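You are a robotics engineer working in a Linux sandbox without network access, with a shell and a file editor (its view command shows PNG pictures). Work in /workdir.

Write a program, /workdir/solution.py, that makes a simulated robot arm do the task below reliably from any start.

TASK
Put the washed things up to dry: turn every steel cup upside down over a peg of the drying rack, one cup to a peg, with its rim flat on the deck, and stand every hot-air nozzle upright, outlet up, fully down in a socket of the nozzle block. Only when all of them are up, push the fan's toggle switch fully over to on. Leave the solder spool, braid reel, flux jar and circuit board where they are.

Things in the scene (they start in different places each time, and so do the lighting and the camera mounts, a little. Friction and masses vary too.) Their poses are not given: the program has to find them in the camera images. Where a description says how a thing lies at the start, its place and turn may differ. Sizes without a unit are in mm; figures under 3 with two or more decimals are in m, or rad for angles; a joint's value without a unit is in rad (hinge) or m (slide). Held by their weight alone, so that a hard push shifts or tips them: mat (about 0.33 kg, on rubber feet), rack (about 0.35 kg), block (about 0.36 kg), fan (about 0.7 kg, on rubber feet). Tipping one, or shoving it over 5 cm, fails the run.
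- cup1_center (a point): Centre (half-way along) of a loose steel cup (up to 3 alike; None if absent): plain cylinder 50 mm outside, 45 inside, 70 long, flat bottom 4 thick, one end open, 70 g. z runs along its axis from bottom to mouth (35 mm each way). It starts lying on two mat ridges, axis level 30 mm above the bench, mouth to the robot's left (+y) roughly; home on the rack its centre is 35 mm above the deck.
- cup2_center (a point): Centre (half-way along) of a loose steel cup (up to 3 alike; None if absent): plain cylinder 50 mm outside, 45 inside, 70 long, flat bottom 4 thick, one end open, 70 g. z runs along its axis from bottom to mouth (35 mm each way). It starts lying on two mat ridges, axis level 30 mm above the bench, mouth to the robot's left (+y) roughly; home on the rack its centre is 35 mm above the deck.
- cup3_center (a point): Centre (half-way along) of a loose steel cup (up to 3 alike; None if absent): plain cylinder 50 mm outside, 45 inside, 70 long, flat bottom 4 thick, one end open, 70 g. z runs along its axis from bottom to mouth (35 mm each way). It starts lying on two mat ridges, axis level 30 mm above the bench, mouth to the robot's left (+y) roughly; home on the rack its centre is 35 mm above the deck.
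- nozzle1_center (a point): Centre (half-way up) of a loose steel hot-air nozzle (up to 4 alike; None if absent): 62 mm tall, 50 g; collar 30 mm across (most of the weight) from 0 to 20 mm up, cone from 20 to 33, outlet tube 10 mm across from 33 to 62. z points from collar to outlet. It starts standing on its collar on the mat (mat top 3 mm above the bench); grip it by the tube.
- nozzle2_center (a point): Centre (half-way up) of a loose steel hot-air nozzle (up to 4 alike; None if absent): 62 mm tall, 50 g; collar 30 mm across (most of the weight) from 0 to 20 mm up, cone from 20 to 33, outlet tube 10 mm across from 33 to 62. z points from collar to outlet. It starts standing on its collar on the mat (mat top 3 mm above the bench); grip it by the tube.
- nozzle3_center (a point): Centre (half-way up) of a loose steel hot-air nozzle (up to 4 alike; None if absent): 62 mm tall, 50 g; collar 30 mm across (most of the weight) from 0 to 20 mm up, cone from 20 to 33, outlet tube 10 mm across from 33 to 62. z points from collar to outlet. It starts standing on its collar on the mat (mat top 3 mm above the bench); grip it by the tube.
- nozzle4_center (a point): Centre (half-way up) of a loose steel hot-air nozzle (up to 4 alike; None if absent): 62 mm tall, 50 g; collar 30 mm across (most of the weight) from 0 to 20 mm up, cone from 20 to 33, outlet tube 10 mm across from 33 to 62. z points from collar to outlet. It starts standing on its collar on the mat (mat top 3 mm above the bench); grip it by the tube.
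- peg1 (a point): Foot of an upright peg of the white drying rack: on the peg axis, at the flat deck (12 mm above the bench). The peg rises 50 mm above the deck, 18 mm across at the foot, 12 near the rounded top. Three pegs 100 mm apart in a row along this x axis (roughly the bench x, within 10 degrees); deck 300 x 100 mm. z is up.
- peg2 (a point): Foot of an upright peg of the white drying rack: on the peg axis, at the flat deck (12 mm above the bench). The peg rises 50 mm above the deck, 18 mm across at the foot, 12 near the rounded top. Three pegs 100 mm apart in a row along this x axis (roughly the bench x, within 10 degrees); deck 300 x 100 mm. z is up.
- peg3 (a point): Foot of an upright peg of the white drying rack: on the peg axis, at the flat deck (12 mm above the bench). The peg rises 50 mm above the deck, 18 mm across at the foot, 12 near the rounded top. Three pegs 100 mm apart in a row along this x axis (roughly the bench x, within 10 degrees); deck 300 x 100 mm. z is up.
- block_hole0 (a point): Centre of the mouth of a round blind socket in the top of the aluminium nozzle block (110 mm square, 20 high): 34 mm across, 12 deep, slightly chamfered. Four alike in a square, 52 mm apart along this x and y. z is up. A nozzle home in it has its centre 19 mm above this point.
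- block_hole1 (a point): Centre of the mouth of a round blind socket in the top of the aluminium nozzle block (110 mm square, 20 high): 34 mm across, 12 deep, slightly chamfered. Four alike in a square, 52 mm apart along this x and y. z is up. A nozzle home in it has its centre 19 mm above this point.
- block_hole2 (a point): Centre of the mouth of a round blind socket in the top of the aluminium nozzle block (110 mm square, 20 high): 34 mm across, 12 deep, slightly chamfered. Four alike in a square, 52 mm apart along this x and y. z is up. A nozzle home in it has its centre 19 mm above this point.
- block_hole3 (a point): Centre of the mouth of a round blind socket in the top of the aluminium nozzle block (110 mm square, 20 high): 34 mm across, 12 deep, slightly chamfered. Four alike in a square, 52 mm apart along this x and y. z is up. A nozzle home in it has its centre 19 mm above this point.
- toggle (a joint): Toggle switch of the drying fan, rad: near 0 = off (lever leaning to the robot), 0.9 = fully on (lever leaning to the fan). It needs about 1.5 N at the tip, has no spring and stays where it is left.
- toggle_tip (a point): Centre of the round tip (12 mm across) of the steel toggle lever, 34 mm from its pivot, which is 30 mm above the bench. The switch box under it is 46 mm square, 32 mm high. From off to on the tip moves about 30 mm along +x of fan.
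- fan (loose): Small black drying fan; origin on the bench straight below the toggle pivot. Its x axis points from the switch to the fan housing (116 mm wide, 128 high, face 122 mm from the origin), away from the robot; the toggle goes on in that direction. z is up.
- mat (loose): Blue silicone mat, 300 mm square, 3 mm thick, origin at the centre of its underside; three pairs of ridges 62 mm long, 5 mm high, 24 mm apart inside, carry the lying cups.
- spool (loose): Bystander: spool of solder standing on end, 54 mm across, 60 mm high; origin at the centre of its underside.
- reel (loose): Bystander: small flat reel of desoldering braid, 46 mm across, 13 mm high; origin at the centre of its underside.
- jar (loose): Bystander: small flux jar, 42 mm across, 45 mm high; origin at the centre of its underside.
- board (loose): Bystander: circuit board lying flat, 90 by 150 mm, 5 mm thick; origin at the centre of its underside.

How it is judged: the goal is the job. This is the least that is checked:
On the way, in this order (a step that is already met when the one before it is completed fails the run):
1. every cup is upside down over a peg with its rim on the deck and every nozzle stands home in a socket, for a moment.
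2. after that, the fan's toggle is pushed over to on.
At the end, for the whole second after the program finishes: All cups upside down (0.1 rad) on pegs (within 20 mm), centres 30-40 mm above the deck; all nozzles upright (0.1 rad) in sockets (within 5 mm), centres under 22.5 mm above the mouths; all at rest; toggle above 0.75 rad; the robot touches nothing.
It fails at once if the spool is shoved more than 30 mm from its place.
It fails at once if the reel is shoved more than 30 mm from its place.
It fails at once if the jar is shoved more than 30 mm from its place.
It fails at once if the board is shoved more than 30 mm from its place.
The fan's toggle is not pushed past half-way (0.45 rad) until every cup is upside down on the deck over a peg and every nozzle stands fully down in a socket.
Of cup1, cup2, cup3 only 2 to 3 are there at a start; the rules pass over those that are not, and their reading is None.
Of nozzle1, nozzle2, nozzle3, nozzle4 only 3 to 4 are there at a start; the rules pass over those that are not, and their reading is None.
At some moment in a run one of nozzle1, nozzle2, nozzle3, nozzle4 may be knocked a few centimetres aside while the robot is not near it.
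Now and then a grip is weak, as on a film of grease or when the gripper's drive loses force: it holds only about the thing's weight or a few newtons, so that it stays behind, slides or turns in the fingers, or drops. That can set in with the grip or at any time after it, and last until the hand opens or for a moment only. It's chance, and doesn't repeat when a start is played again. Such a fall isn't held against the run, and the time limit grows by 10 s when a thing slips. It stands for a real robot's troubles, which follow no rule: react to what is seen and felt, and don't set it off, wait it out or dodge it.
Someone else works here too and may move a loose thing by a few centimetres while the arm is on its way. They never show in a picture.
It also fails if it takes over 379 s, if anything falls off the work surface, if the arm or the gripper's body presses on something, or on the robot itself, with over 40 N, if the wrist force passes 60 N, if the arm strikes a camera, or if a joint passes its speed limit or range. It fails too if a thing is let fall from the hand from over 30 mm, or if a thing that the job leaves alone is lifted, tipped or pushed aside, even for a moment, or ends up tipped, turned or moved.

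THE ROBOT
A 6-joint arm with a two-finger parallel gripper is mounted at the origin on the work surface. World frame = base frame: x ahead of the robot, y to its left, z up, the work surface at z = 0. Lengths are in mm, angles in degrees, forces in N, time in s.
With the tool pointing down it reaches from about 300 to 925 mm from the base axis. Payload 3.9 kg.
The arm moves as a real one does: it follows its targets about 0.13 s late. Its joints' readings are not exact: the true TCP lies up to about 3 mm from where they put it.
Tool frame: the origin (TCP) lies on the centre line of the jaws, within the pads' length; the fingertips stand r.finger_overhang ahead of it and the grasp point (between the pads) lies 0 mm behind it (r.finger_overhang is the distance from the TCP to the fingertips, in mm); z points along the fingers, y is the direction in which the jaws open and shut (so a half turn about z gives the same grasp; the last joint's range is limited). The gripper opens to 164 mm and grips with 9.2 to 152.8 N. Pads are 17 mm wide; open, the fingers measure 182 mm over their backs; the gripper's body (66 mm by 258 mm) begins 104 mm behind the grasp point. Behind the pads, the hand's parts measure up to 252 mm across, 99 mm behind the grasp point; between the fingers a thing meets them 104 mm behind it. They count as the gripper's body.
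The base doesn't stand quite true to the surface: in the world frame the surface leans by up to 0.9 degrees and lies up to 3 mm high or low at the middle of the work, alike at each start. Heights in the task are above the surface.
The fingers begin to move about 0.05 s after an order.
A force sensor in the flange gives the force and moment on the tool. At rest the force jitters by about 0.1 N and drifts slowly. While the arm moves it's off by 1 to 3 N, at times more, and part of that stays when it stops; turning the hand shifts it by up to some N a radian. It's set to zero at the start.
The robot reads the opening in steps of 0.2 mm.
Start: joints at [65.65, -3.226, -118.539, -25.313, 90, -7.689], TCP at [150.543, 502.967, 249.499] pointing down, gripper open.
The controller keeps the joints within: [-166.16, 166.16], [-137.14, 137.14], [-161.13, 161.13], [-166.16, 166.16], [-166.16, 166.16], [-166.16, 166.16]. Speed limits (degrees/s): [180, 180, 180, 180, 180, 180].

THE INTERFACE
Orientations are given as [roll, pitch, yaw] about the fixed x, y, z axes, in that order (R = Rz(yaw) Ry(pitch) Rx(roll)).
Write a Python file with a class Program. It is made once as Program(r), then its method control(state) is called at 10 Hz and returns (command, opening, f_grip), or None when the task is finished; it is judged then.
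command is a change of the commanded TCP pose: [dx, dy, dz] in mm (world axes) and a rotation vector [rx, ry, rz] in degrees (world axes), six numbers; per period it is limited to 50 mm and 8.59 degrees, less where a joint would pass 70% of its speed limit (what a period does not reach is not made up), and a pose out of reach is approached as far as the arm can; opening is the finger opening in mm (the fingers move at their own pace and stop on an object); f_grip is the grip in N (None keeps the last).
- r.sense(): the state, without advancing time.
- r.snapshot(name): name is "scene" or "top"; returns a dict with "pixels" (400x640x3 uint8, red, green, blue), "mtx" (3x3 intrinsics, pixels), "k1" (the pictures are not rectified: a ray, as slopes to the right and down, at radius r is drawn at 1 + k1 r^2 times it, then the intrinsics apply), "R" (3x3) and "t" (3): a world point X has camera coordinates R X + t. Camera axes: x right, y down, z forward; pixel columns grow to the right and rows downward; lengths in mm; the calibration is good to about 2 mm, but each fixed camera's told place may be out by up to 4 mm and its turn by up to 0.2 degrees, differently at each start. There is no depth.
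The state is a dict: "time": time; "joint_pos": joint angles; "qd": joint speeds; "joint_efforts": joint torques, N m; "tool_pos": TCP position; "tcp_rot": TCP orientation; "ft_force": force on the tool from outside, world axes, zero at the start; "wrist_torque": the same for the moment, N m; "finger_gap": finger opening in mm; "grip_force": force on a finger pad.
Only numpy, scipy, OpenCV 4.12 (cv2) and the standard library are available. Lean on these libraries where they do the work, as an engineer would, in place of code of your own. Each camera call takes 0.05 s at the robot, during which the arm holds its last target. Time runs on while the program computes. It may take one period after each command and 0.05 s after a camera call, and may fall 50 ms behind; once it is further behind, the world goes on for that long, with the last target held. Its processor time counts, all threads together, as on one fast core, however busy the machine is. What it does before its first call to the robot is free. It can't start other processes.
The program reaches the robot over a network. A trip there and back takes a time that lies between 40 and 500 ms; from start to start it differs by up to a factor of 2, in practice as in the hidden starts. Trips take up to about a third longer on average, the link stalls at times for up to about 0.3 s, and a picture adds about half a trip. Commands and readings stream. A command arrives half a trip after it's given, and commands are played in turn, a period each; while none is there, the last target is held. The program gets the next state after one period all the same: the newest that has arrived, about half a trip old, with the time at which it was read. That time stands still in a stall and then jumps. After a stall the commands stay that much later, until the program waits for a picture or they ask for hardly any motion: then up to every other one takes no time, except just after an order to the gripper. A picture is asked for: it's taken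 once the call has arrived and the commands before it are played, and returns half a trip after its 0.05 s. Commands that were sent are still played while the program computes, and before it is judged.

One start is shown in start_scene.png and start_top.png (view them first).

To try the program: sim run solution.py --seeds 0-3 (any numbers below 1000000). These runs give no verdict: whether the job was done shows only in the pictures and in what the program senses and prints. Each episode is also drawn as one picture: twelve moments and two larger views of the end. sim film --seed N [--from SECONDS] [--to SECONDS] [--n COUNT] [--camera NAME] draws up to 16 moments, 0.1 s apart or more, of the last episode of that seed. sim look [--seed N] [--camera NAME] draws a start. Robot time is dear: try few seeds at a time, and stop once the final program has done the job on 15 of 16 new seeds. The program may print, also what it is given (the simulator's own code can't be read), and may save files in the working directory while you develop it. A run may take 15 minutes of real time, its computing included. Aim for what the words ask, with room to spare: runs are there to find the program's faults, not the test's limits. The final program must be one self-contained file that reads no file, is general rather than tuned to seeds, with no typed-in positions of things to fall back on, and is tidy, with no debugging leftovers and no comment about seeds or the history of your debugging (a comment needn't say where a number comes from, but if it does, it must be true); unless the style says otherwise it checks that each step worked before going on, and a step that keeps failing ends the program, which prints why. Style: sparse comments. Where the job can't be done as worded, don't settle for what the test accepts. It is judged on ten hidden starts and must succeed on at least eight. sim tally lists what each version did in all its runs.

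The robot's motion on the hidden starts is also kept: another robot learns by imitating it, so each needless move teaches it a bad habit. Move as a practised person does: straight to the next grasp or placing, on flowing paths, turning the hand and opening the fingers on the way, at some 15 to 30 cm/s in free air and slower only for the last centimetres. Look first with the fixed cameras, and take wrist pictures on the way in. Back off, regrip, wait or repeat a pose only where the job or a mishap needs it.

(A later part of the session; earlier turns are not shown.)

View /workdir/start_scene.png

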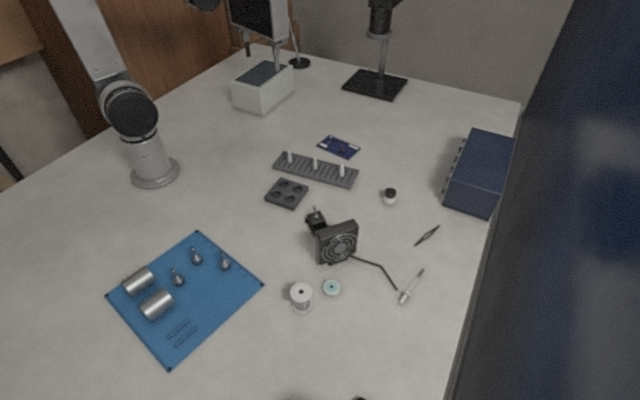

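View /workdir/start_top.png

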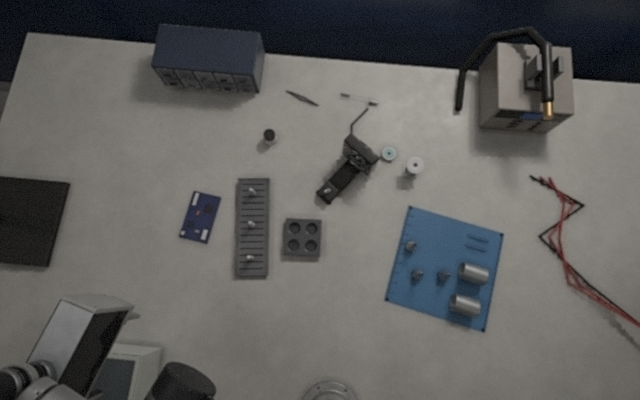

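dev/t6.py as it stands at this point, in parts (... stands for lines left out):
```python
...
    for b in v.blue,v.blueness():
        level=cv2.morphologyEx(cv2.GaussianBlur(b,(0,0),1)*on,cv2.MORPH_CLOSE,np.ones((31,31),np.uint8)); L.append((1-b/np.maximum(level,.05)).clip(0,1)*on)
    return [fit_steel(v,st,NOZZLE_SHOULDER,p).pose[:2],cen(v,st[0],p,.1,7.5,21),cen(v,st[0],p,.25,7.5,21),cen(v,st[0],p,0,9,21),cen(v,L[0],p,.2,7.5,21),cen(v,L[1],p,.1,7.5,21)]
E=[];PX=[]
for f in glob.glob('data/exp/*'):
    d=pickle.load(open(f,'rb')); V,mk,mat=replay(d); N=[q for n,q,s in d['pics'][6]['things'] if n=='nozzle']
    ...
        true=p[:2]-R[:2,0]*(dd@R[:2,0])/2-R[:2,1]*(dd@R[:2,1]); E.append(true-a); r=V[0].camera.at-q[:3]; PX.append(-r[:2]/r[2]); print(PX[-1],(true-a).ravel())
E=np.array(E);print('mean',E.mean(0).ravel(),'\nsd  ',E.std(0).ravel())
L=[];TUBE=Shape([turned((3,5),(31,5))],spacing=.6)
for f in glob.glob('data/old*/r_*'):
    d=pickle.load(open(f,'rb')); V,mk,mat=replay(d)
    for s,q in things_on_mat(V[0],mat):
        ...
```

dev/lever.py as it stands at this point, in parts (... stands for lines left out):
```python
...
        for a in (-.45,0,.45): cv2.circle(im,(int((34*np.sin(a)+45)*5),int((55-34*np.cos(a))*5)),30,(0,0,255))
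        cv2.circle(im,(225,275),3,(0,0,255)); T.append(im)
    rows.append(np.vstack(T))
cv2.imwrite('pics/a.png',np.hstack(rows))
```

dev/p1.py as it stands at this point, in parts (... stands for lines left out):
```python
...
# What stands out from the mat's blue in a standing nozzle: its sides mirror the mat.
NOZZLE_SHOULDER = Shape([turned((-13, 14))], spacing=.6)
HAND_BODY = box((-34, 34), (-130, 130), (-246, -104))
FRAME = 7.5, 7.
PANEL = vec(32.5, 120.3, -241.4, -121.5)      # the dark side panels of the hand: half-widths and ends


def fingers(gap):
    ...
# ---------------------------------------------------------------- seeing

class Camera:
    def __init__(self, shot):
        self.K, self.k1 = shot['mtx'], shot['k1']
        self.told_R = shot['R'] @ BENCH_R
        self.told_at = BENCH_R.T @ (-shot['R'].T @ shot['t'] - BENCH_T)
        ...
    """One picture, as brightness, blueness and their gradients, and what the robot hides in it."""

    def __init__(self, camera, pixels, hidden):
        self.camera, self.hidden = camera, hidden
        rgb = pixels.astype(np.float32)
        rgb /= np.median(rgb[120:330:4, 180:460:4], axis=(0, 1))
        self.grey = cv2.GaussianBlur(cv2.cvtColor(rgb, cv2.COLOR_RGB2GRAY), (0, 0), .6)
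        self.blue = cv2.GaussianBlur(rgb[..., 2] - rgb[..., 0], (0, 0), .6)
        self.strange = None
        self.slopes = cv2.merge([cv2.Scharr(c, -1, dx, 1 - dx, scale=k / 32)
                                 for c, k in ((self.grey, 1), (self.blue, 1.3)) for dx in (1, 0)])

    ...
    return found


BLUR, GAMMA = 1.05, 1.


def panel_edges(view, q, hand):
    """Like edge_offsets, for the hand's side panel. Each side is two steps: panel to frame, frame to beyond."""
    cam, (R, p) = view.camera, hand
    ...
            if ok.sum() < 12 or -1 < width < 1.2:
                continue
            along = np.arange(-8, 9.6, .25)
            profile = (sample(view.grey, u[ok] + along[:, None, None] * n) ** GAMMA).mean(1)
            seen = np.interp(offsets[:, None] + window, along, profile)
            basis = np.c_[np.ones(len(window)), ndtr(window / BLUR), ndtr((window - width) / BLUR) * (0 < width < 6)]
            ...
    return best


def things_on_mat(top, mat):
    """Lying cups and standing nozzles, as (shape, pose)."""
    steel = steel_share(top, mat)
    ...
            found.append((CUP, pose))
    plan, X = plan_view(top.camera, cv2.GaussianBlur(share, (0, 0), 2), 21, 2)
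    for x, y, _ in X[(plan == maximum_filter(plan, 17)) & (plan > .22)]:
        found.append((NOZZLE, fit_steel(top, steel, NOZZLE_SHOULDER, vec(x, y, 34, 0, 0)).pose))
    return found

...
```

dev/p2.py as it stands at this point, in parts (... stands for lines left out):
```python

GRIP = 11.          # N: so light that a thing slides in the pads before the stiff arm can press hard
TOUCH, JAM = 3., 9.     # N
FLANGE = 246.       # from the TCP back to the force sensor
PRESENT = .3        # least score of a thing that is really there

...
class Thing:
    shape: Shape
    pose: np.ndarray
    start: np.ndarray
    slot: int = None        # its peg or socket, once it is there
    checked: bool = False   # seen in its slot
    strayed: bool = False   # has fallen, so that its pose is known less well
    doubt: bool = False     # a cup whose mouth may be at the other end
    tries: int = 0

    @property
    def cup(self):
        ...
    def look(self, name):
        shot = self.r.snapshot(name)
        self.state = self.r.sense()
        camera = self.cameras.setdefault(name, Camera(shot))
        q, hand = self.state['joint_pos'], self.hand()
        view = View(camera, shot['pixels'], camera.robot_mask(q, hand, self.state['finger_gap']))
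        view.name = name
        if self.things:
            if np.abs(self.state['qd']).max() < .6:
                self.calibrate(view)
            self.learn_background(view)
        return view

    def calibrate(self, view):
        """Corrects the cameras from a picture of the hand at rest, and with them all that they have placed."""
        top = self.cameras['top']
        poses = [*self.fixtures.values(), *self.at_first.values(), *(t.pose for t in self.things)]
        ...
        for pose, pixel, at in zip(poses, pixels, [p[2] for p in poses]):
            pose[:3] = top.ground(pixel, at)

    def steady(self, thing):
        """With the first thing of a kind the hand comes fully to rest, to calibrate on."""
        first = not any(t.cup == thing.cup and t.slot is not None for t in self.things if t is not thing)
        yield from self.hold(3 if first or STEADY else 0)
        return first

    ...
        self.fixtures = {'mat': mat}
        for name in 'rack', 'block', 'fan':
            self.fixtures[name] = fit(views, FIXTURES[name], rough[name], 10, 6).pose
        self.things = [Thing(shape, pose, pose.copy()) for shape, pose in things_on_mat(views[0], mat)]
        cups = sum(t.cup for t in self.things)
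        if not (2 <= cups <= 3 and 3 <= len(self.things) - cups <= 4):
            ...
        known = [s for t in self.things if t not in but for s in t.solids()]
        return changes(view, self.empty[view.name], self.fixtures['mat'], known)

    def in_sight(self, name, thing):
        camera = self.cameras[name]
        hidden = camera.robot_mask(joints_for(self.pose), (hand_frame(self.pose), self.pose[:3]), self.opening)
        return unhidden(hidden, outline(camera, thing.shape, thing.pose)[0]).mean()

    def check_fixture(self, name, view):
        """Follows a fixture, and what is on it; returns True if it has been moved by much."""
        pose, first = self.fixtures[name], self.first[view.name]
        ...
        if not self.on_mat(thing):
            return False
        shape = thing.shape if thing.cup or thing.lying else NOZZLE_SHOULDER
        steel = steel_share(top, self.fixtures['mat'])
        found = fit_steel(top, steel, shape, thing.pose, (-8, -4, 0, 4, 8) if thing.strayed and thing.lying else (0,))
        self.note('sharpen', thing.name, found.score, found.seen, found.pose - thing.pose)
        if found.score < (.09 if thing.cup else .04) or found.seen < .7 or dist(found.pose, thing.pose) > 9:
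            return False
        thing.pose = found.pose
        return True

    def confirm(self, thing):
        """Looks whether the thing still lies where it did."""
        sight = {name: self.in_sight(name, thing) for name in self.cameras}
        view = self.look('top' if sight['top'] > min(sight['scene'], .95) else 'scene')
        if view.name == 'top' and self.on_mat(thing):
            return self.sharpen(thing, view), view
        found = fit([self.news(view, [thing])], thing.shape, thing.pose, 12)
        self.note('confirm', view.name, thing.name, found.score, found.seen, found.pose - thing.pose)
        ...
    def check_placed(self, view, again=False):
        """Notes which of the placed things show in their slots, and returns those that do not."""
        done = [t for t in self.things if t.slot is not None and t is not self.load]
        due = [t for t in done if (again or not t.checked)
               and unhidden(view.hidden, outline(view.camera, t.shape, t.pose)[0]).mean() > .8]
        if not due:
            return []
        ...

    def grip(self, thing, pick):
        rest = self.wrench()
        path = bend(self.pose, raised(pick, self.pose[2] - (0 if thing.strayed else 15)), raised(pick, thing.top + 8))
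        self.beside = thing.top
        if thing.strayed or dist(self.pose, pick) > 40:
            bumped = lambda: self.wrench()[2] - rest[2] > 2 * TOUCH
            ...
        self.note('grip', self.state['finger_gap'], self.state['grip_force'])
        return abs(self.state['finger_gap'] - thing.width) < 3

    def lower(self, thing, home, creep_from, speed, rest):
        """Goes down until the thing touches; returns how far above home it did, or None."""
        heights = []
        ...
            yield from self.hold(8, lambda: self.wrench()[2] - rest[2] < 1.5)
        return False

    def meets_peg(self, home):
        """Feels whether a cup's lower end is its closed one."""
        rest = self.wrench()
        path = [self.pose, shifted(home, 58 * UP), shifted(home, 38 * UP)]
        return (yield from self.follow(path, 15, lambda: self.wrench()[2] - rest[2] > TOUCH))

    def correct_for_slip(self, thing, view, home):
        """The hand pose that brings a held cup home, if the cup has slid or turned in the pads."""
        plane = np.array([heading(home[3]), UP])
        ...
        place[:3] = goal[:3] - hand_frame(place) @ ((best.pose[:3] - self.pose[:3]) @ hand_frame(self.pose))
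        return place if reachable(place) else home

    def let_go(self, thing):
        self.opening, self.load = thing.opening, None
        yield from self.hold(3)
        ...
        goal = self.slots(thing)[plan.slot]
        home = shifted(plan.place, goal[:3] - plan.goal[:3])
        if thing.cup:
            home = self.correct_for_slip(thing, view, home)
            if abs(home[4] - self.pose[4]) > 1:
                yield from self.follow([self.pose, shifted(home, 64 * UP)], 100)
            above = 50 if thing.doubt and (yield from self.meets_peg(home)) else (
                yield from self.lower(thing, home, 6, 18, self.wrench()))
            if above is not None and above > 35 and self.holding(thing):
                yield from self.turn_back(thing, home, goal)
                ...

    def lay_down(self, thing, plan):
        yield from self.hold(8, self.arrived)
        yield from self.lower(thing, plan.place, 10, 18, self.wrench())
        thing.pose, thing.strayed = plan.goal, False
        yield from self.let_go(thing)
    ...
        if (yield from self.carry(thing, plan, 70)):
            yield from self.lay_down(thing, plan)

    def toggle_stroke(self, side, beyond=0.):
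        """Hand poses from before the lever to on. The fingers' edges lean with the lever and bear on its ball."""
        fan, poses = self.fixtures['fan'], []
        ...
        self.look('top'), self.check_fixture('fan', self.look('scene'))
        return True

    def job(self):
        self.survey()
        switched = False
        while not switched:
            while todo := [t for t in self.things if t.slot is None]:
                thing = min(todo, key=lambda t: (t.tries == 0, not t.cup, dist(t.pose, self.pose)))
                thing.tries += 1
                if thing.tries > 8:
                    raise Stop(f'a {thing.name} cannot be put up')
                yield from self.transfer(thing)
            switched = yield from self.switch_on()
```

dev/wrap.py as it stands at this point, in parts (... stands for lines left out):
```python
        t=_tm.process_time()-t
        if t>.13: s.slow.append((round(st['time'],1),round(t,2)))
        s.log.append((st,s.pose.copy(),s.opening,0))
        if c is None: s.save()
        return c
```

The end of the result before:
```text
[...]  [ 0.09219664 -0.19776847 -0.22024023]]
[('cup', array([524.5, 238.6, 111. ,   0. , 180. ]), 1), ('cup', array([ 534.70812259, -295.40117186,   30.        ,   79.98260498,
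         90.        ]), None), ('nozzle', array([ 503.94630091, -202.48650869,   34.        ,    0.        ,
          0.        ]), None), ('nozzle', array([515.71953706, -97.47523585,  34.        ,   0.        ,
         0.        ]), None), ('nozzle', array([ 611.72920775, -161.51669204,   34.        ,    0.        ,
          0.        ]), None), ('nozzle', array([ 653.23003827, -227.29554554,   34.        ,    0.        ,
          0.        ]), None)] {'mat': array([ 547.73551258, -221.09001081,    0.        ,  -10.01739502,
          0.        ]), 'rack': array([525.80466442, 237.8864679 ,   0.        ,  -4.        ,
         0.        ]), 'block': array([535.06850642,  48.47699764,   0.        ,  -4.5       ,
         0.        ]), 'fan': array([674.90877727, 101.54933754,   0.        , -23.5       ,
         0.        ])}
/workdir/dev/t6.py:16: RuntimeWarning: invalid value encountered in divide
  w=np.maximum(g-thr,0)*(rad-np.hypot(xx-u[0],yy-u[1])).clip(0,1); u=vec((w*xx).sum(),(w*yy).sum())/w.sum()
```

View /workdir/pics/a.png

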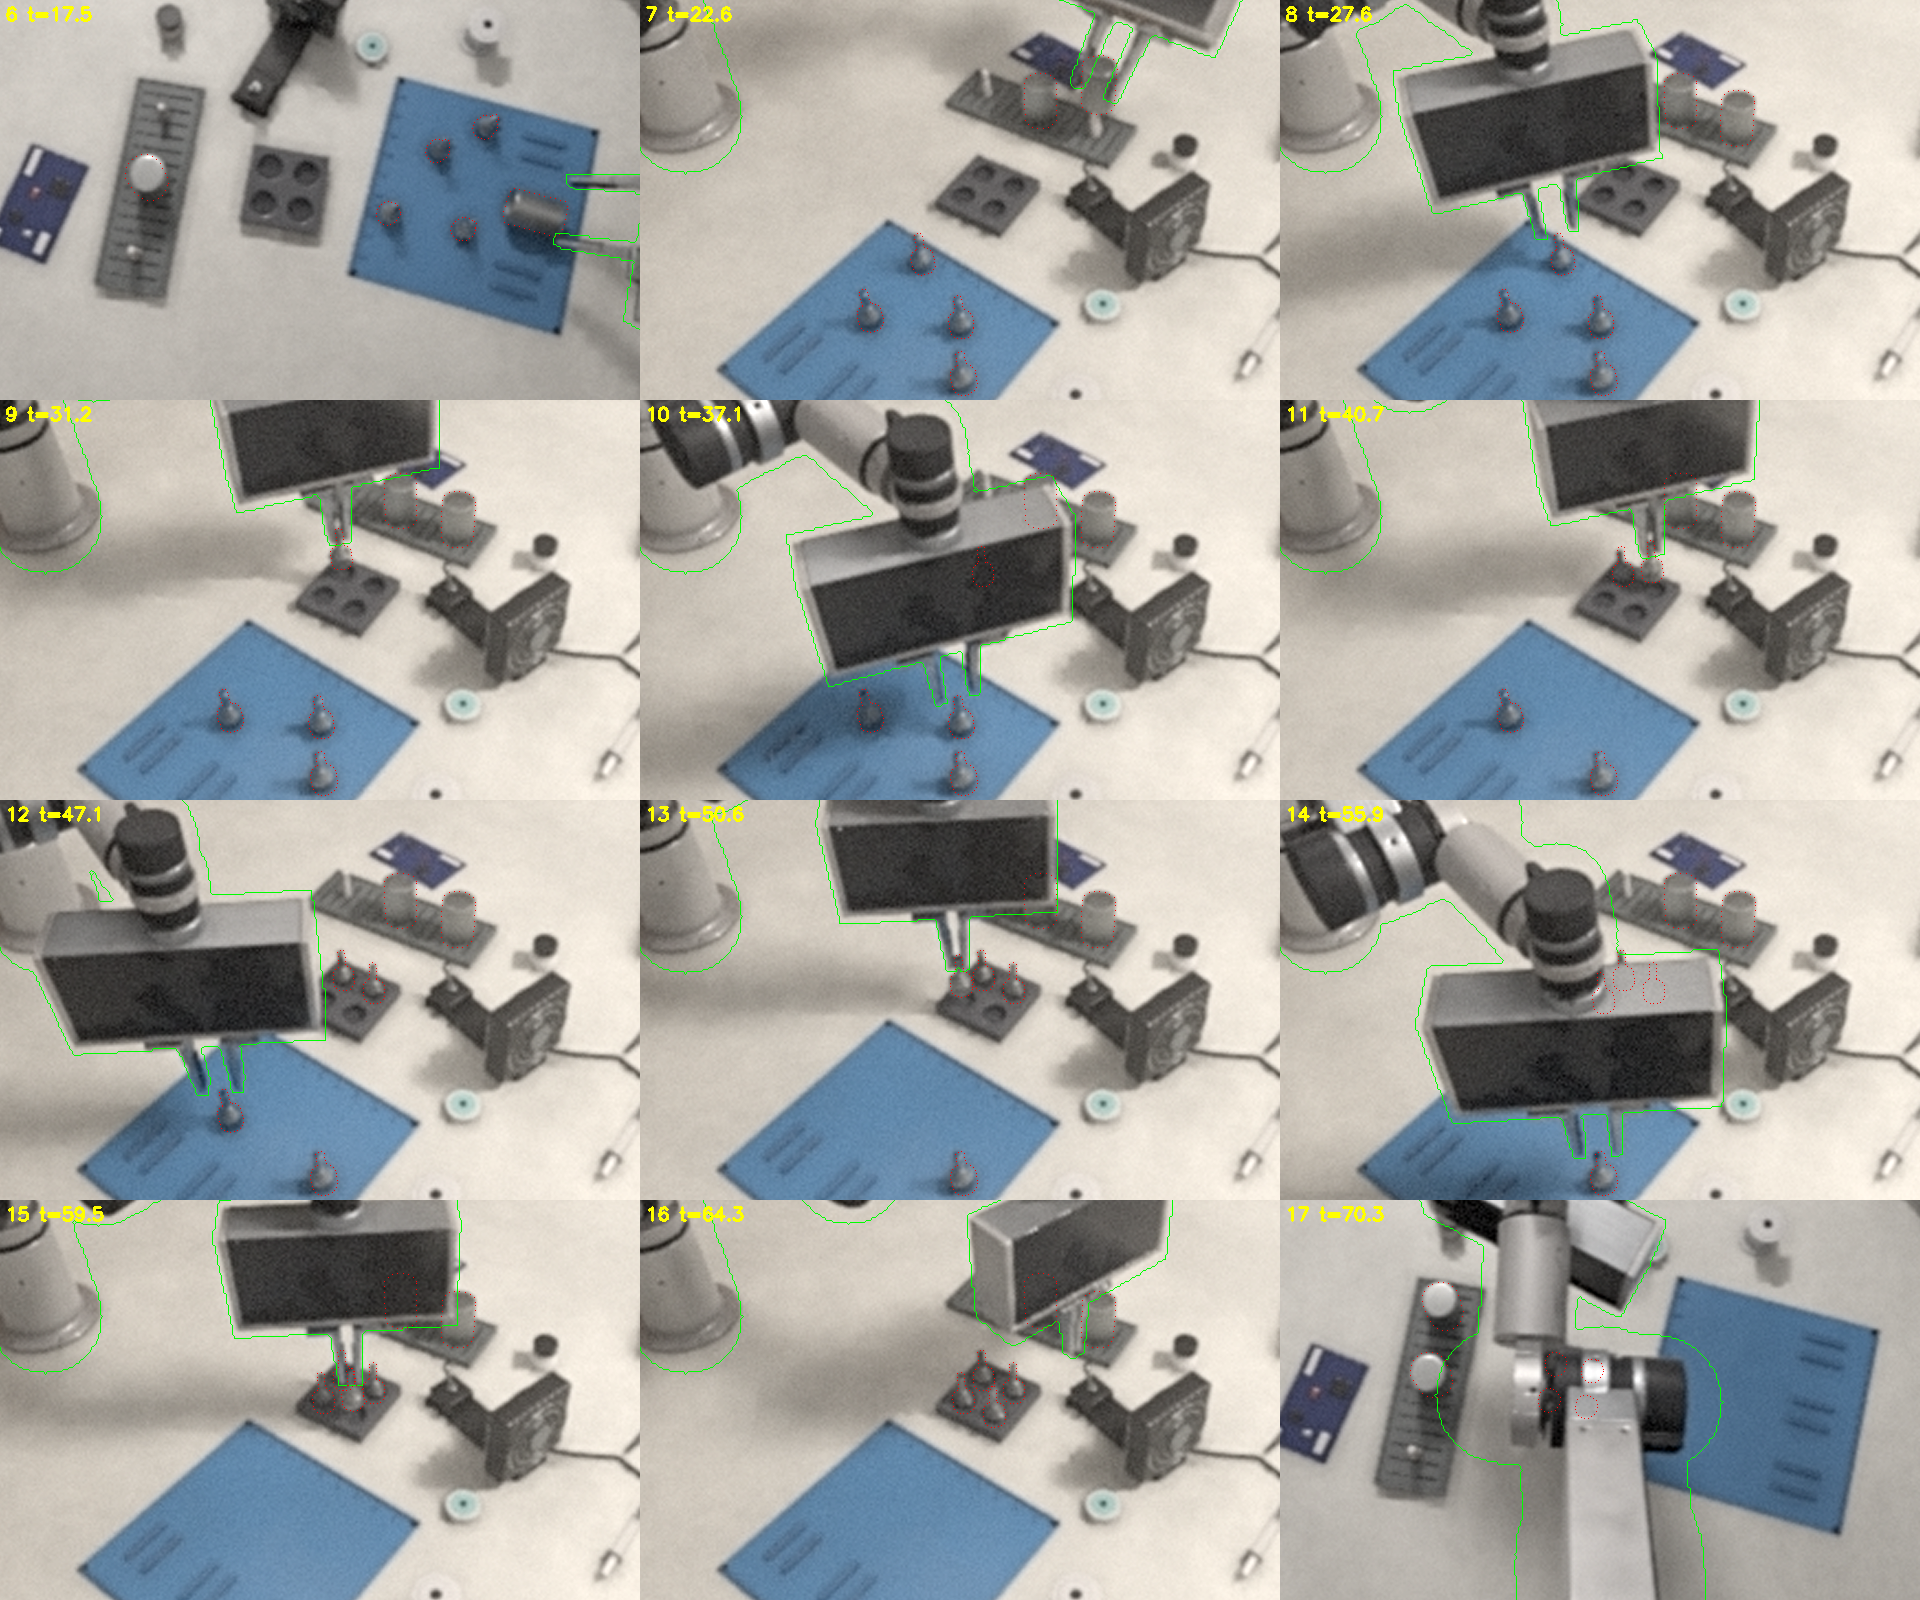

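```bash
cd /workdir; cat > dev/t7.py <<'E'
src=open('dev/t6.py').read().split("E=[];PX=[]")[0]; exec(src)
D=[];DS=[]
for f in sorted(glob.glob('data/old*/r_*')):
    d=pickle.load(open(f,'rb')); V,mk,mat=replay(d)
    tops=[mk(p) for p in d['pics'][:12] if p['name']=='top']
    for s,q in things_on_mat(V[0],mat):
        if s is NOZZLE:
            a=np.array(ests(V[0],mat,q)); e=[a]
            for v in tops[1:]:
                if unhidden(v.hidden,outline(v.camera,NOZZLE,q)[0]).all():
                    b=np.array(ests(v,mat,q))
                    if np.abs(b-a).max()<6: e.append(b)
            if len(e)>1: e=np.array(e); D.append(e.var(0,ddof=1))
print(len(D),np.sqrt(np.mean(D,0)))
T=[]
for f in sorted(glob.glob('data/old*/r_*')):
    d=pickle.load(open(f,'rb')); V,mk,mat=replay(d); row=[]
    N=[q for s,q in things_on_mat(V[0],mat) if s is NOZZLE][:3]
    for k in 0,1:
      for q in N:
        u=V[k].camera.project(q[:3]); Z=7; u0=u-14
        im=cv2.convertScaleAbs(cv2.warpAffine(d['pics'][k]['shot']['pixels'][:,:,::-1],np.array([[Z,0,-Z*u0[0]],[0,Z,-Z*u0[1]]]),(196,196),flags=2),alpha=1.5)
        for w in outline(V[k].camera,NOZZLE,q)[0][::2]: cv2.circle(im,np.int32((w-u0)*Z+.5),0,(0,0,255))
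        row.append(im)
    T.append(np.hstack(row))
cv2.imwrite('pics/a.png',np.vstack(T[:7]))
E
python3 dev/t7.py 2>&1 | grep -v Warn
```

View /workdir/pics/a.png

```text
34 [[0.76 0.66]
 [0.69 0.53]
 [0.71 0.58]
 [0.69 0.51]
 [0.86 0.85]
 [0.68 0.53]]
```

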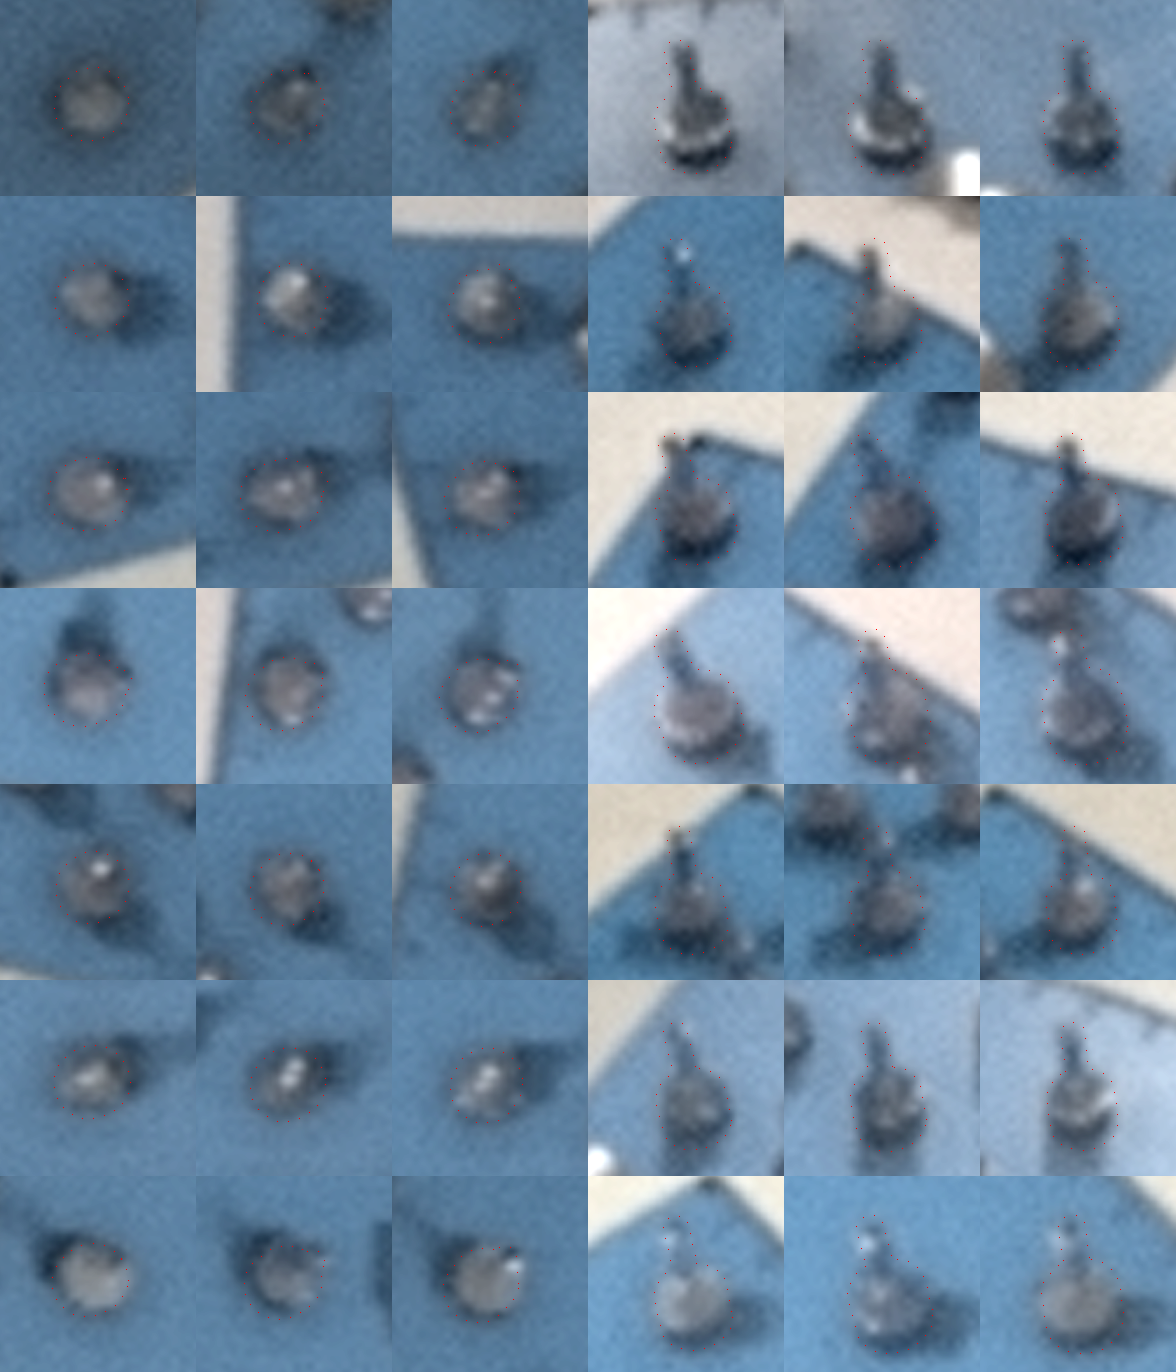

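```bash
cd /workdir; cp dev/p1.py dev/p1_old.py; cp dev/p2.py dev/p2_old.py; cat > dev/ed.py <<'E'
import re
def sub(f,a,b):
    s=open(f).read(); assert s.count(a)==1,(s.count(a),a); open(f,'w').write(s.replace(a,b))
def cut(f,a,z,b=''):
    s=open(f).read(); assert s.count(a)==1,(s.count(a),a); i=s.index(a); j=s.index(z,i); open(f,'w').write(s[:i]+b+s[j:])
P1,P2='dev/p1.py','dev/p2.py'
E
cat > /tmp/e.py <<'E'
exec(open('dev/ed.py').read())
sub(P1,"BLUR, GAMMA = 1.05, 1.\n\n\n","")
sub(P1,"(sample(view.grey, u[ok] + along[:, None, None] * n) ** GAMMA).mean(1)","sample(view.grey, u[ok] + along[:, None, None] * n).mean(1)")
sub(P1,"FRAME = 7.5, 7.\nPANEL = vec(32.5, 120.3, -241.4, -121.5)      # the dark side panels of the hand: half-widths and ends\n",
"PANEL = vec(32.5, 120.3, -241.4, -121.5)    # the hand's dark side panels: half-widths and ends\nFRAME = 7.5, 7.                             # their light frame: beside and in front\nBLUR = 1.05                                 # of an edge in the pictures, pixels\n")
sub(P1,"def __init__(self, shot):\n        self.K,","def __init__(self, shot, name=''):\n        self.name, self.K,")
sub(P1,"self.k1 = shot['mtx'], shot['k1']","self.k1 = name, shot['mtx'], shot['k1']")
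sub(P1,"self.camera, self.hidden = camera, hidden","self.camera, self.name, self.hidden = camera, camera.name, hidden")
sub(P1,"def things_on_mat(",'''def centre_of_nozzle(view, steel, pose):
    """A standing nozzle's pose, from the middle of its steel in the top picture."""
    u, steps = view.camera.project(raised(pose, 21)[:3]), np.mgrid[-9:10, -9:10].T
    for _ in range(3):
        weight = (sample(steel[0], u + steps) - .1).clip(1e-6) * (7.5 - np.linalg.norm(steps, axis=-1)).clip(0, 1)
        u = u + np.tensordot(weight, steps) / weight.sum()
    return vec(*view.camera.ground(u, 21)[:2], *pose[2:])


def things_on_mat(''')
sub(P1,"fit_steel(top, steel, NOZZLE_SHOULDER, vec(x, y, 34, 0, 0)).pose))","centre_of_nozzle(top, steel, vec(x, y, 34, 0, 0))))")
sub(P2,"    start: np.ndarray\n","")
sub(P2,"    tries: int = 0\n","    sightings: int = 1      # pictures that its pose is the mean of\n    tries: int = 0\n")
sub(P2,"Thing(shape, pose, pose.copy())","Thing(shape, pose)")
sub(P2,"Camera(shot))","Camera(shot, name))")
sub(P2,"        view.name = name\n","")
sub(P2,"            self.learn_background(view)\n","""            self.learn_background(view)
            if name == 'top':
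                view.steel = steel_share(view, self.fixtures['mat'])
                self.refine_nozzles(view)
""")
sub(P2,"    def steady(self, thing):",'''    def refine_nozzles(self, top):
        """Averages the places of the nozzles that wait on the mat over all pictures of them."""
        for thing in self.things:
            if (not (thing.cup or thing.lying) and thing.slot is None and self.on_mat(thing)
                    and self.on_show(top.camera, top.hidden, thing) == 1):
                seen = centre_of_nozzle(top, top.steel, thing.pose)
                if dist(seen, thing.pose) < 3:
                    thing.sightings += 1
                    thing.pose = thing.pose + (seen - thing.pose) / thing.sightings

    def steady(self, thing):''')
sub(P2,"3 if first or STEADY else 0","3 if first else 0")
cut(P2,"    def in_sight(","    def check_fixture(",'''    @staticmethod
    def on_show(camera, hidden, thing):
        return unhidden(hidden, outline(camera, thing.shape, thing.pose)[0]).mean()

    def in_sight(self, camera, thing):
        hidden = camera.robot_mask(joints_for(self.pose), (hand_frame(self.pose), self.pose[:3]), self.opening)
        return self.on_show(camera, hidden, thing)

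''')
sub(P2,"{name: self.in_sight(name, thing) for name in self.cameras}","{name: self.in_sight(camera, thing) for name, camera in self.cameras.items()}")
sub(P2,"""(again or not t.checked)
               and unhidden(view.hidden, outline(view.camera, t.shape, t.pose)[0]).mean() > .8]""","(again or not t.checked) and self.on_show(view.camera, view.hidden, t) > .8]")
sub(P2,"""        steel = steel_share(top, self.fixtures['mat'])
        found = fit_steel(top, steel, shape""","        found = fit_steel(top, top.steel, shape")
sub(P2,"""        thing.pose = found.pose
        return True
""","""        thing.pose = found.pose if shape is thing.shape else centre_of_nozzle(top, top.steel, found.pose)
        thing.sightings = 1
        return True
""")
sub(P2,"        if view.name == 'top' and self.on_mat(thing):\n            return self.sharpen","        if view.name == 'top' and self.on_mat(thing):\n            return self.sharpen")
sub(P1,"        self.strange = None\n","        self.strange = self.steel = None\n")
sub(P2,"        path = bend(self.pose, raised(pick, self.pose[2] - (0 if thing.strayed else 15)), raised(pick, thing.top + 8))\n","")
cut(P2,"    def correct_for_slip(","    def let_go(")
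sub(P2,"""            home = self.correct_for_slip(thing, view, home)
            if abs(home[4] - self.pose[4]) > 1:
                yield from self.follow([self.pose, shifted(home, 64 * UP)], 100)
""","")
cut(P2,"    def lower(self","    def meets_peg(",'''    def lower(self, thing, home, pace):
        """Goes down until the thing touches; returns how far above home it did, or None.

        pace lists (height above home, speed above that height)."""
        rest, heights = self.wrench(), []

        def touched():
            height = self.hand()[1][2] - home[2]
            # A nozzle is let slide down the socket's chamfer.
            if self.wrench()[2] - rest[2] > (JAM if not thing.cup and 3 < height < 13 else TOUCH):
                heights.append(height)
            self.note('push', height, self.wrench() - rest)
            return bool(heights) or not self.holding(thing)

        def speed(P):
            return np.select([P[:, 2] > home[2] + above for above, _ in pace], [v for _, v in pace], 8)

        path = bend(self.pose, raised(home, self.pose[2]), raised(home, self.pose[2] - min(3 * dist(home, self.pose), 8)))
        yield from self.follow([*path, shifted(home, -7 * UP)], speed, touched)
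        yield from self.hold(8, lambda: touched() or self.arrived())
        self.note('touch', thing.name, heights[:1], home, self.wrench() - rest)
        return heights[0] if heights else None

    def lift_off_edge(self, level):
        """Lifts a load that presses on that level; returns where it did so, from the TCP, and the TCP's height then."""
        yield from self.hold(2)
        pressed = yield from self.mean_wrench(3)
        height = self.hand()[1][2]
        yield from self.follow([self.pose, raised(self.pose, height + 3)], 25)
        yield from self.hold(8, self.arrived)
        w = pressed - (yield from self.mean_wrench(3))
        moment = w[3:] - np.cross(FLANGE * hand_frame(self.pose)[:, 2] + (level - height) * UP, w[:3])
        self.note('rim', w, vec(-moment[1], moment[0], 0) / max(w[2], 1), vec(-moment[1], moment[0], 0) / max(w[2], 1) @ hand_frame(self.pose), height)
        return vec(-moment[1], moment[0], 0) / max(w[2], 1), height

    def seat_nozzle(self, thing, home, goal):
        """Lowers a nozzle into its socket, stepping off the socket's edge if it lands on that."""
        for _ in range(4):
            above = yield from self.lower(thing, home, [(16, 100), (13, 15), (9.5, 6), (2, 20)])
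            if above is None or above < 6 or not self.holding(thing):
                return above is not None and self.holding(thing)
            side, height = yield from self.lift_off_edge(20)
            side -= (goal - home)[:3] * (1, 1, 0) if home[4] else 0
            step = -2.8 * side / max(np.linalg.norm(side), 1)
            self.aim += step / 3
            # The nozzle has slid up in the pads by as much as the hand went on.
            home = shifted(home, step - max(home[2] + 11.5 - height, 0) * UP)
            yield from self.follow([self.pose, raised(home, self.pose[2])], 25)
        return False

''')
sub(P2,"yield from self.lower(thing, home, 6, 18, self.wrench()))","yield from self.lower(thing, home, [(6, 100), (1, 18)]))")
sub(P2,"self.lower(thing, plan.place, 10, 18, self.wrench())","self.lower(thing, plan.place, [(10, 100), (1, 18)])")
cut(P2,"    def toggle_stroke(","    def job(",'''    def toggle_stroke(self, side):
        """Hand poses from before the lever to on. The fingers' edges lean with the lever and bear on its ball."""
        fan, poses = self.fixtures['fan'], []
        for angle in np.linspace(-.75, .45, 16):
            lean, swing = np.interp(angle, (-.45, .45), (0, .42)), max(angle, -.45)
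            x = 34 * np.sin(swing) + 40 * (angle - swing) - 14.5 * np.cos(lean) + 3 * np.sin(lean)
            z = 30 + 34 * np.cos(swing) + 14.5 * np.sin(lean) + 3 * np.cos(lean) + 5 * min(swing, 0)
            poses.append(vec(*placed(fan, (x, 0, z)), fan[3] + 90 - 90 * side, side * np.degrees(lean)))
        return [p + unwound(poses[0]) - poses[0] for p in poses]

    def face_toggle(self):
        """Brings the shut fingers over the stroke's start; returns the stroke's side and a picture from there."""
        sides = [s for s in (1, -1) if all(map(reachable, self.toggle_stroke(s)[::3]))]
        if not sides:
            raise Stop('the toggle is out of reach')
        side = min(sides, key=lambda s: abs(self.toggle_stroke(s)[0][3] - self.pose[3]))
        yield from self.approach(raised(self.toggle_stroke(side)[0], 92), 0)
        view = self.look('scene')
        self.check_fixture('fan', view)
        return side, view

    def push_toggle(self, side):
        """Pushes the lever over and draws back; returns whether its end stop was felt."""
        stroke, fan, moments = self.toggle_stroke(side), frame(self.fixtures['fan']), []

        def feel():
            moments.append(self.wrench()[3:] @ fan[:, 1])
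            self.note('push', (self.hand()[1] - self.fixtures['fan'][:3]) @ fan, moments[-1])

        def at_stop():
            feel()
            return moments[-1] - min(moments[-15:]) > END_STOP

        if dist(self.pose, stroke[0]) > 8:
            yield from self.approach(raised(stroke[0], 92), 0)
        yield from self.follow([*bend(self.pose, stroke[0], stroke[2]), *stroke[3:]], lambda P: np.where(P[:, 2] > 72, 80, 28), feel)
        felt = (yield from self.hold(7, at_stop)) or (
            yield from self.follow([self.pose, shifted(self.pose, 8 * fan[:, 0])], 6, at_stop))
        self.note('toggle', felt, np.round(moments[-15:]))
        back = shifted(self.pose, -14 * fan[:, 0])
        yield from self.follow(bend(self.pose, back, vec(*back[:2], 115, back[3], 0)), 150)
        return felt

''')
cut(P2,"    def job(","            while todo",'''    def job(self):
        self.survey()
        pushes = 0
        while True:
''')
sub(P2,"            switched = yield from self.switch_on()\n",'''            side, view = yield from self.face_toggle()
            if (yield from self.all_up(view)):
                if (yield from self.push_toggle(side)):
                    return
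                print("The toggle's end stop was not felt.")
                if (pushes := pushes + 1) == 3:
                    raise Stop('the toggle does not go over')
''')
sub(P2,"FLANGE = 246.","END_STOP = 330.     # N mm: rise of the wrist's moment when the toggle goes no further\nFLANGE = 246.")
E
python3 /tmp/e.py; cat > dev/go.sh <<'E'
(cat dev/p1.py dev/p2.py; echo "EXTRA=0"; cat dev/wrap.py $2) > dev/run.py; sim run dev/run.py --seeds $1
E
sed -i "s/        if c is None: s.save()/        if c is None:\n            s.r.snapshot('scene'); s.save()/" dev/wrap.py
bash dev/go.sh 10-13 > /tmp/o.txt; grep -v "fixture\|calib\|sharpen" /tmp/o.txt
```

```text
seed 10: ran (49.03 s, 1.6 s of it while the program computed)
  peaks (forces smoothed over 0.04 s; joint_speed as a share of its limit): {'wrist_N': 23.6, 'joint_speed': 0.48}; upsets: ['nozzle2 knocked at 20.6 s']
  printed:
    13.3 touch cup [np.float64(2.6501713128964255)] [457.96 214.41  47.76  89.9   45.  ] [   -2.31     0.07     9.84 -2073.72   531.05  -450.44]
    17.2 placed top cup 0 0.55 0.55 1.0 [0. 0. 0. 0. 0.]
    23.5 touch cup [np.float64(1.7983769587843454)] [557.88 204.47  47.76  89.9   45.  ] [   -3.41     0.18     7.68 -1289.84   349.33  -449.43]
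    27.2 placed top cup 1 0.52 0.52 1.0 [0. 0. 0. 0. 0.]
    33.9 touch cup [np.float64(1.1690845373312442)] [657.5  195.75  47.76  89.9   45.  ] [  -0.62    0.2     4.95 -794.96  153.09 -182.85]
    37.5 confirm scene nozzle 0.39 1.0 [ 4.2 -1.3  0.   0.   0. ]
    37.5 placed scene cup 2 0.43 0.43 1.0 [2. 0. 0. 0. 0.]
    43.9 touch nozzle [np.float64(-0.6317897960172729)] [503.35  27.14  66.   135.     0.  ] [ -0.06   0.97   4.5  222.86 220.07   2.45]
    46.1 confirm scene nozzle 0.07 0.84 [ 7.4 10.8  0.   0.   0. ]
    A nozzle is not where it was.
    The mat has been moved.
    46.7 find nozzle [(0.56, 0.45, array([670. , 171.2,  27. , 163. ,  90. ])), (0.54, 0.54, array([688.7, 168.2,  43. ,   0. ,   0. ])), (0.51, 0.7, array([504.7, 184.3,  43. ,   0. ,   0. ]))] 0.19
    46.7 found [670.  171.2  27.  163.   90. ] None True False
    Stopped: a nozzle lies where the hand cannot take it
    /workdir/data/r_46397.pkl slow [(0.0, 0.54), (10.6, 0.16), (36.9, 0.14), (45.7, 0.46)]
seed 11: ran (65.73 s, 0.9 s of it while the program computed)
  peaks (forces smoothed over 0.04 s; joint_speed as a share of its limit): {'wrist_N': 24.84, 'joint_speed': 0.49}; upsets: ['nozzle4 knocked at 22.5 s']
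  printed:
    13.3 touch cup [np.float64(1.489042047760698)] [361.27 384.78  47.76  48.79  45.  ] [   -3.01    -1.01    13.68 -2127.98  2140.41  -137.33]
    18.1 confirm scene cup 0.73 0.9 [-4.3  0.5  0.   0.   0. ]
    18.1 placed scene cup 0 0.55 0.55 1.0 [-2.  6.  0.  0.  0.]
    25.7 touch cup [np.float64(-1.1841848311346297)] [560.54 366.03  47.76  48.79  45.  ] [   -2.6     -0.01    13.2  -1736.84  2019.96  -439.64]
    29.7 confirm scene nozzle 0.39 1.0 [1.7 0.5 0.  0.  0. ]
    29.7 placed scene cup 2 0.61 0.61 1.0 [ 4. -6.  0.  0.  0.]
    35.9 touch nozzle [np.float64(-0.5964657337253101)] [458.72  73.45  66.   -30.     0.  ] [  0.08   0.98   4.4  136.73  27.    -4.51]
    38.8 confirm scene nozzle 0.06 1.0 [ 8.7 -2.2  0.   0.   0. ]
    A nozzle is not where it was.
    39.1 find nozzle [(0.53, 0.59, array([ 519.3, -281.9,   34. ,    0. ,    0. ])), (0.42, 0.56, array([ 518.5 , -279.1 ,   18.  ,  143.75,   90.  ])), (0.31, 0.7, array([ 591.5, -387.7,   15. ,  215.5,   90. ]))] 0.17
    39.1 found [ 519.3 -281.9   34.     0.     0. ] None False False
    40.5 confirm scene nozzle 0.54 1.0 [ 3.2 -3.   0.   0.   0. ]
    40.5 placed scene nozzle 1 0.58 0.58 1.0 [0. 2. 0. 0. 0.]
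    45.5 touch nozzle [np.float64(11.309866931099563)] [510.62  70.28  66.   -30.     0.  ] [ -2.09  -0.33  10.05  32.23 525.53 -16.32]
    47.2 rim [  -5.35   -0.44   23.8  -147.49 1243.31  -25.49] [15.62 -0.63  0.  ] [13.84 -7.27  0.  ] 75.64
    49.3 touch nozzle [np.float64(-0.017669440743119935)] [507.82  70.39  64.14 -30.     0.  ] [   0.18    0.04    3.83 -115.9    34.46   -6.54]
    52.3 confirm scene nozzle 0.44 1.0 [4.3 0.  0.  0.  0. ]
    52.3 placed scene nozzle 3 0.53 0.52 1.0 [1. 1. 0. 0. 0.]
    58.4 touch nozzle [np.float64(-0.6910811072101524)] [454.61  21.59  66.   -30.     0.  ] [  0.79   1.2    4.34 155.01 -46.47  13.26]
    60.4 placed scene nozzle 1 0.57 0.57 1.0 [0. 2. 0. 0. 0.]
    60.4 placed scene nozzle 3 0.49 0.49 1.0 [2. 2. 0. 0. 0.]
    60.4 placed scene nozzle 0 0.62 0.62 1.0 [-2.  2.  0.  0.  0.]
    63.0 toggle True [ -53.   -2.  135.  470.  222.   55.    6.  -71. -125. -238. -290. -355. -431. -484.  183.]
    /workdir/data/r_54526.pkl slow [(0.0, 0.55), (38.3, 0.3)]
seed 12: ran (113.7 s, 2.89 s of it while the program computed)
  peaks (forces smoothed over 0.04 s; joint_speed as a share of its limit): {'wrist_N': 26.03, 'joint_speed': 0.44}; upsets: ['nozzle2 knocked at 14.6 s']
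  printed:
    13.9 touch cup [np.float64(-1.695924003792996)] [406.52 268.09  47.76  80.97  45.  ] [   -3.53     0.86     9.95 -1766.34   767.45  -541.03]
    18.0 placed top cup 0 0.67 0.67 1.0 [ 4. 10.  0.  0.  0.]
    24.7 touch cup [np.float64(0.49338223195204023)] [506.33 274.19  47.76  80.97  45.  ] [   -1.46     1.01     9.25 -1419.67   783.05  -505.5 ]
    28.9 placed top cup 1 0.63 0.63 1.0 [2. 0. 0. 0. 0.]
    36.2 touch cup [np.float64(0.3654515408691239)] [606.14 280.3   47.76  80.97  45.  ] [   -2.2      1.07     8.21 -1514.5    782.26  -448.57]
    39.9 confirm scene nozzle 0.43 0.86 [14.1  7.3  0.   0.   0. ]
    A nozzle is not where it was.
    40.3 find nozzle [(0.56, 0.33, array([ 402.9 , -177.2 ,   18.  ,  180.75,   90.  ])), (0.51, 0.42, array([ 493.5, -191.8,   18. ,  324.5,   90. ])), (0.49, 0.7, array([ 474.8, -177.6,   34. ,    0. ,    0. ]))] 0.11
    43.3 find nozzle [(0.56, 0.25, array([387.6, 304.2,  43. ,   0. ,   0. ])), (0.55, 1.0, array([ 472.8, -176.8,   34. ,    0. ,    0. ])), (0.53, 0.49, array([ 406.1, -175.2,   18. ,  178.5,   90. ]))] 0.08
    48.0 find nozzle [(0.56, 1.0, array([ 473. , -176.8,   34. ,    0. ,    0. ])), (0.56, 0.26, array([594.9, 316.2,  43. ,   0. ,   0. ])), (0.54, 0.47, array([ 404.6 , -177.7 ,   18.  ,  188.75,   90.  ]))] 0.1
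    48.0 found [ 471.43 -173.46   34.      0.      0.  ] None False False
    51.5 confirm scene nozzle 0.49 1.0 [ 0.2 -3.1  0.   0.   0. ]
    51.5 placed scene cup 2 0.43 0.43 1.0 [ 4. -8.  0.  0.  0.]
    57.0 touch nozzle [np.float64(11.30280205253824)] [559.9  154.73  66.   120.     0.  ] [ -3.16   1.72  10.9   43.91 696.51 -63.92]
    58.8 rim [  -5.91   -0.82   25.53 -243.33 1623.55  -13.2 ] [5.86 0.04 0.  ] [-2.89  5.1   0.  ] 73.89
    60.1 touch nozzle [np.float64(11.329444757847568)] [557.1  154.71  62.39 120.     0.  ] [ -2.15   1.14  11.81 254.87 829.37  -9.11]
    61.8 rim [ -3.76   4.29  18.33 945.89 898.87 -11.77] [ 11.49 -17.37   0.  ] [-20.79   1.27   0.  ] 68.81
    63.7 touch nozzle [np.float64(4.8082474206339825)] [555.55 157.04  57.31 120.     0.  ] [  -2.31   -1.11   14.73 -410.06  683.12   -6.63]
    66.6 confirm scene nozzle 0.23 0.82 [14.7 11.9  0.   0.   0. ]
    A nozzle is not where it was.
    The block has been moved.
    67.0 find nozzle [(0.53, 0.3, array([609. , 316.5,  43. ,   0. ,   0. ])), (0.51, 0.31, array([624.7, 298.2,  27. , 283. ,  90. ])), (0.5, 0.64, array([ 427. , -176.5,   34. ,    0. ,    0. ]))] 0.22
    70.1 find nozzle [(0.56, 0.24, array([389. , 303.1,  43. ,   0. ,   0. ])), (0.54, 1.0, array([ 428.7, -175.9,   34. ,    0. ,    0. ])), (0.53, 0.3, array([610.5, 316.3,  43. ,   0. ,   0. ]))] 0.03
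    74.8 find nozzle [(0.54, 1.0, array([ 428.5, -175.5,   34. ,    0. ,    0. ])), (0.53, 0.3, array([609.7, 316.5,  43. ,   0. ,   0. ])), (0.49, 0.45, array([610.6 , 313.8 ,  27.  ,  -0.75,  90.  ]))] 0.08
    74.8 found [ 428.2 -172.4   34.     0.     0. ] None False False
    78.1 confirm scene nozzle 0.47 1.0 [-2.7 -1.8  0.   0.   0. ]
    78.1 placed scene nozzle 1 0.17 0.22 1.0 [1. 2. 0. 0. 0.]
    84.5 touch nozzle [np.float64(-0.49549230060932814)] [612.33 152.16  66.   120.     0.  ] [  -2.21   -0.05    7.59 -190.22  470.3     9.22]
    87.4 confirm scene nozzle 0.64 1.0 [-4.   1.1  0.   0.   0. ]
    87.4 placed scene nozzle 3 0.37 0.37 1.0 [2. 1. 0. 0. 0.]
    93.7 touch nozzle [np.float64(-0.726262785483712)] [562.65  97.94  66.   120.     0.  ] [  -0.42   -0.65    4.63 -148.15  347.6    18.25]
    97.3 confirm scene nozzle 0.47 1.0 [0.4 2.  0.  0.  0. ]
    97.3 placed scene nozzle 0 0.3 0.33 1.0 [1. 1. 0. 0. 0.]
    104.8 touch nozzle [] [614.6  100.21  66.   -30.     0.  ] [ -0.75  -0.32   1.81 -22.08   3.88   9.69]
    A nozzle was not felt to reach its place.
    106.7 find nozzle [(0.47, 0.29, array([513.2, 245.1,  43. ,   0. ,   0. ])), (0.45, 0.3, array([607.8, 165.8,  51. ,   0. ,   0. ])), (0.45, 0.4, array([603.7, 248.1,  43. ,   0. ,   0. ]))] 0.43
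    106.7 found [617.11  97.37  39.     0.     0.  ] 2 False False
    108.3 placed scene nozzle 2 0.41 0.44 1.0 [-1.  1.  0.  0.  0.]
    111.0 toggle True [  -3.  -18.  -27.  322.  349.  150.    7.  -53.  -79. -202. -301. -357. -414. -479.   77.]
    /workdir/data/r_111619.pkl slow [(0.0, 0.54), (39.5, 0.27), (42.5, 0.26), (47.1, 0.29), (66.1, 0.36), (69.1, 0.26), (73.8, 0.38), (105.8, 0.27)]
seed 13: ran (60.25 s, 1.16 s of it while the program computed)
  peaks (forces smoothed over 0.04 s; joint_speed as a share of its limit): {'wrist_N': 22.16, 'joint_speed': 0.51}; upsets: ['rack was moved 32 mm at 2.7 s', 'nozzle2 knocked at 54.4 s']
  printed:
    The rack has been moved.
    13.2 touch cup [np.float64(2.324086699606596)] [462.71 178.96  47.76  82.88  45.  ] [   -1.86     0.11     7.65 -1249.37   435.83  -256.68]
    16.9 placed top cup 1 0.35 0.35 1.0 [2. 2. 0. 0. 0.]
    22.9 touch cup [np.float64(4.994856621036341)] [561.07 168.9   47.76  82.88  45.  ] [   -2.89     0.16    16.17 -2828.41  1168.13  -599.54]
    26.1 confirm scene nozzle 0.39 1.0 [-0.9 -2.   0.   0.   0. ]
    26.1 placed scene cup 2 0.22 0.22 1.0 [-6. 12.  0.  0.  0.]
    32.2 touch nozzle [np.float64(-0.5130847155030693)] [470.98  51.87  66.   135.     0.  ] [  -0.94   -0.46    5.39 -103.09  223.7    -1.84]
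    34.7 confirm scene nozzle 0.44 1.0 [ 0.  -0.5  0.   0.   0. ]
    40.5 touch nozzle [np.float64(-0.5677086745157993)] [522.65  57.75  66.   135.     0.  ] [  -1.53   -1.13    5.26 -128.43  244.46  -20.28]
    43.2 confirm scene nozzle 0.35 0.98 [0.  0.3 0.  0.  0. ]
    43.2 placed scene nozzle 1 0.58 0.58 1.0 [1. 2. 0. 0. 0.]
    43.2 placed scene nozzle 3 0.48 0.48 1.0 [ 2. -2.  0.  0.  0.]
    47.8 touch nozzle [np.float64(10.948755508240183)] [476.87   0.2   66.   120.     0.  ] [ -1.9    0.12   9.12 228.53 400.73 -27.87]
    49.4 rim [ -3.49   1.29  22.17 393.18 840.49  -2.68] [9.42 0.17 0.  ] [-4.56  8.25  0.  ] 75.04
    51.5 touch nozzle [np.float64(0.8159769399740213)] [474.07   0.15  63.54 120.     0.  ] [  0.1    0.2    5.14   7.06 -27.53  12.75]
    54.8 placed scene nozzle 0 0.52 0.52 0.98 [0. 1. 0. 0. 0.]
    57.6 toggle True [  16.  948.  816.  570.  406.  127.    2.  -86. -140. -185. -256. -303. -459. -557.  841.]
    /workdir/data/r_78189.pkl slow [(0.0, 0.53), (10.6, 0.18), (25.7, 0.14)]
seed 10 drawn, picture: /workdir/pics/film_43_10.png
seed 11 drawn, picture: /workdir/pics/film_43_11.png
seed 12 drawn, picture: /workdir/pics/film_43_12.png
seed 13 drawn, picture: /workdir/pics/film_43_13.png
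4 run
```

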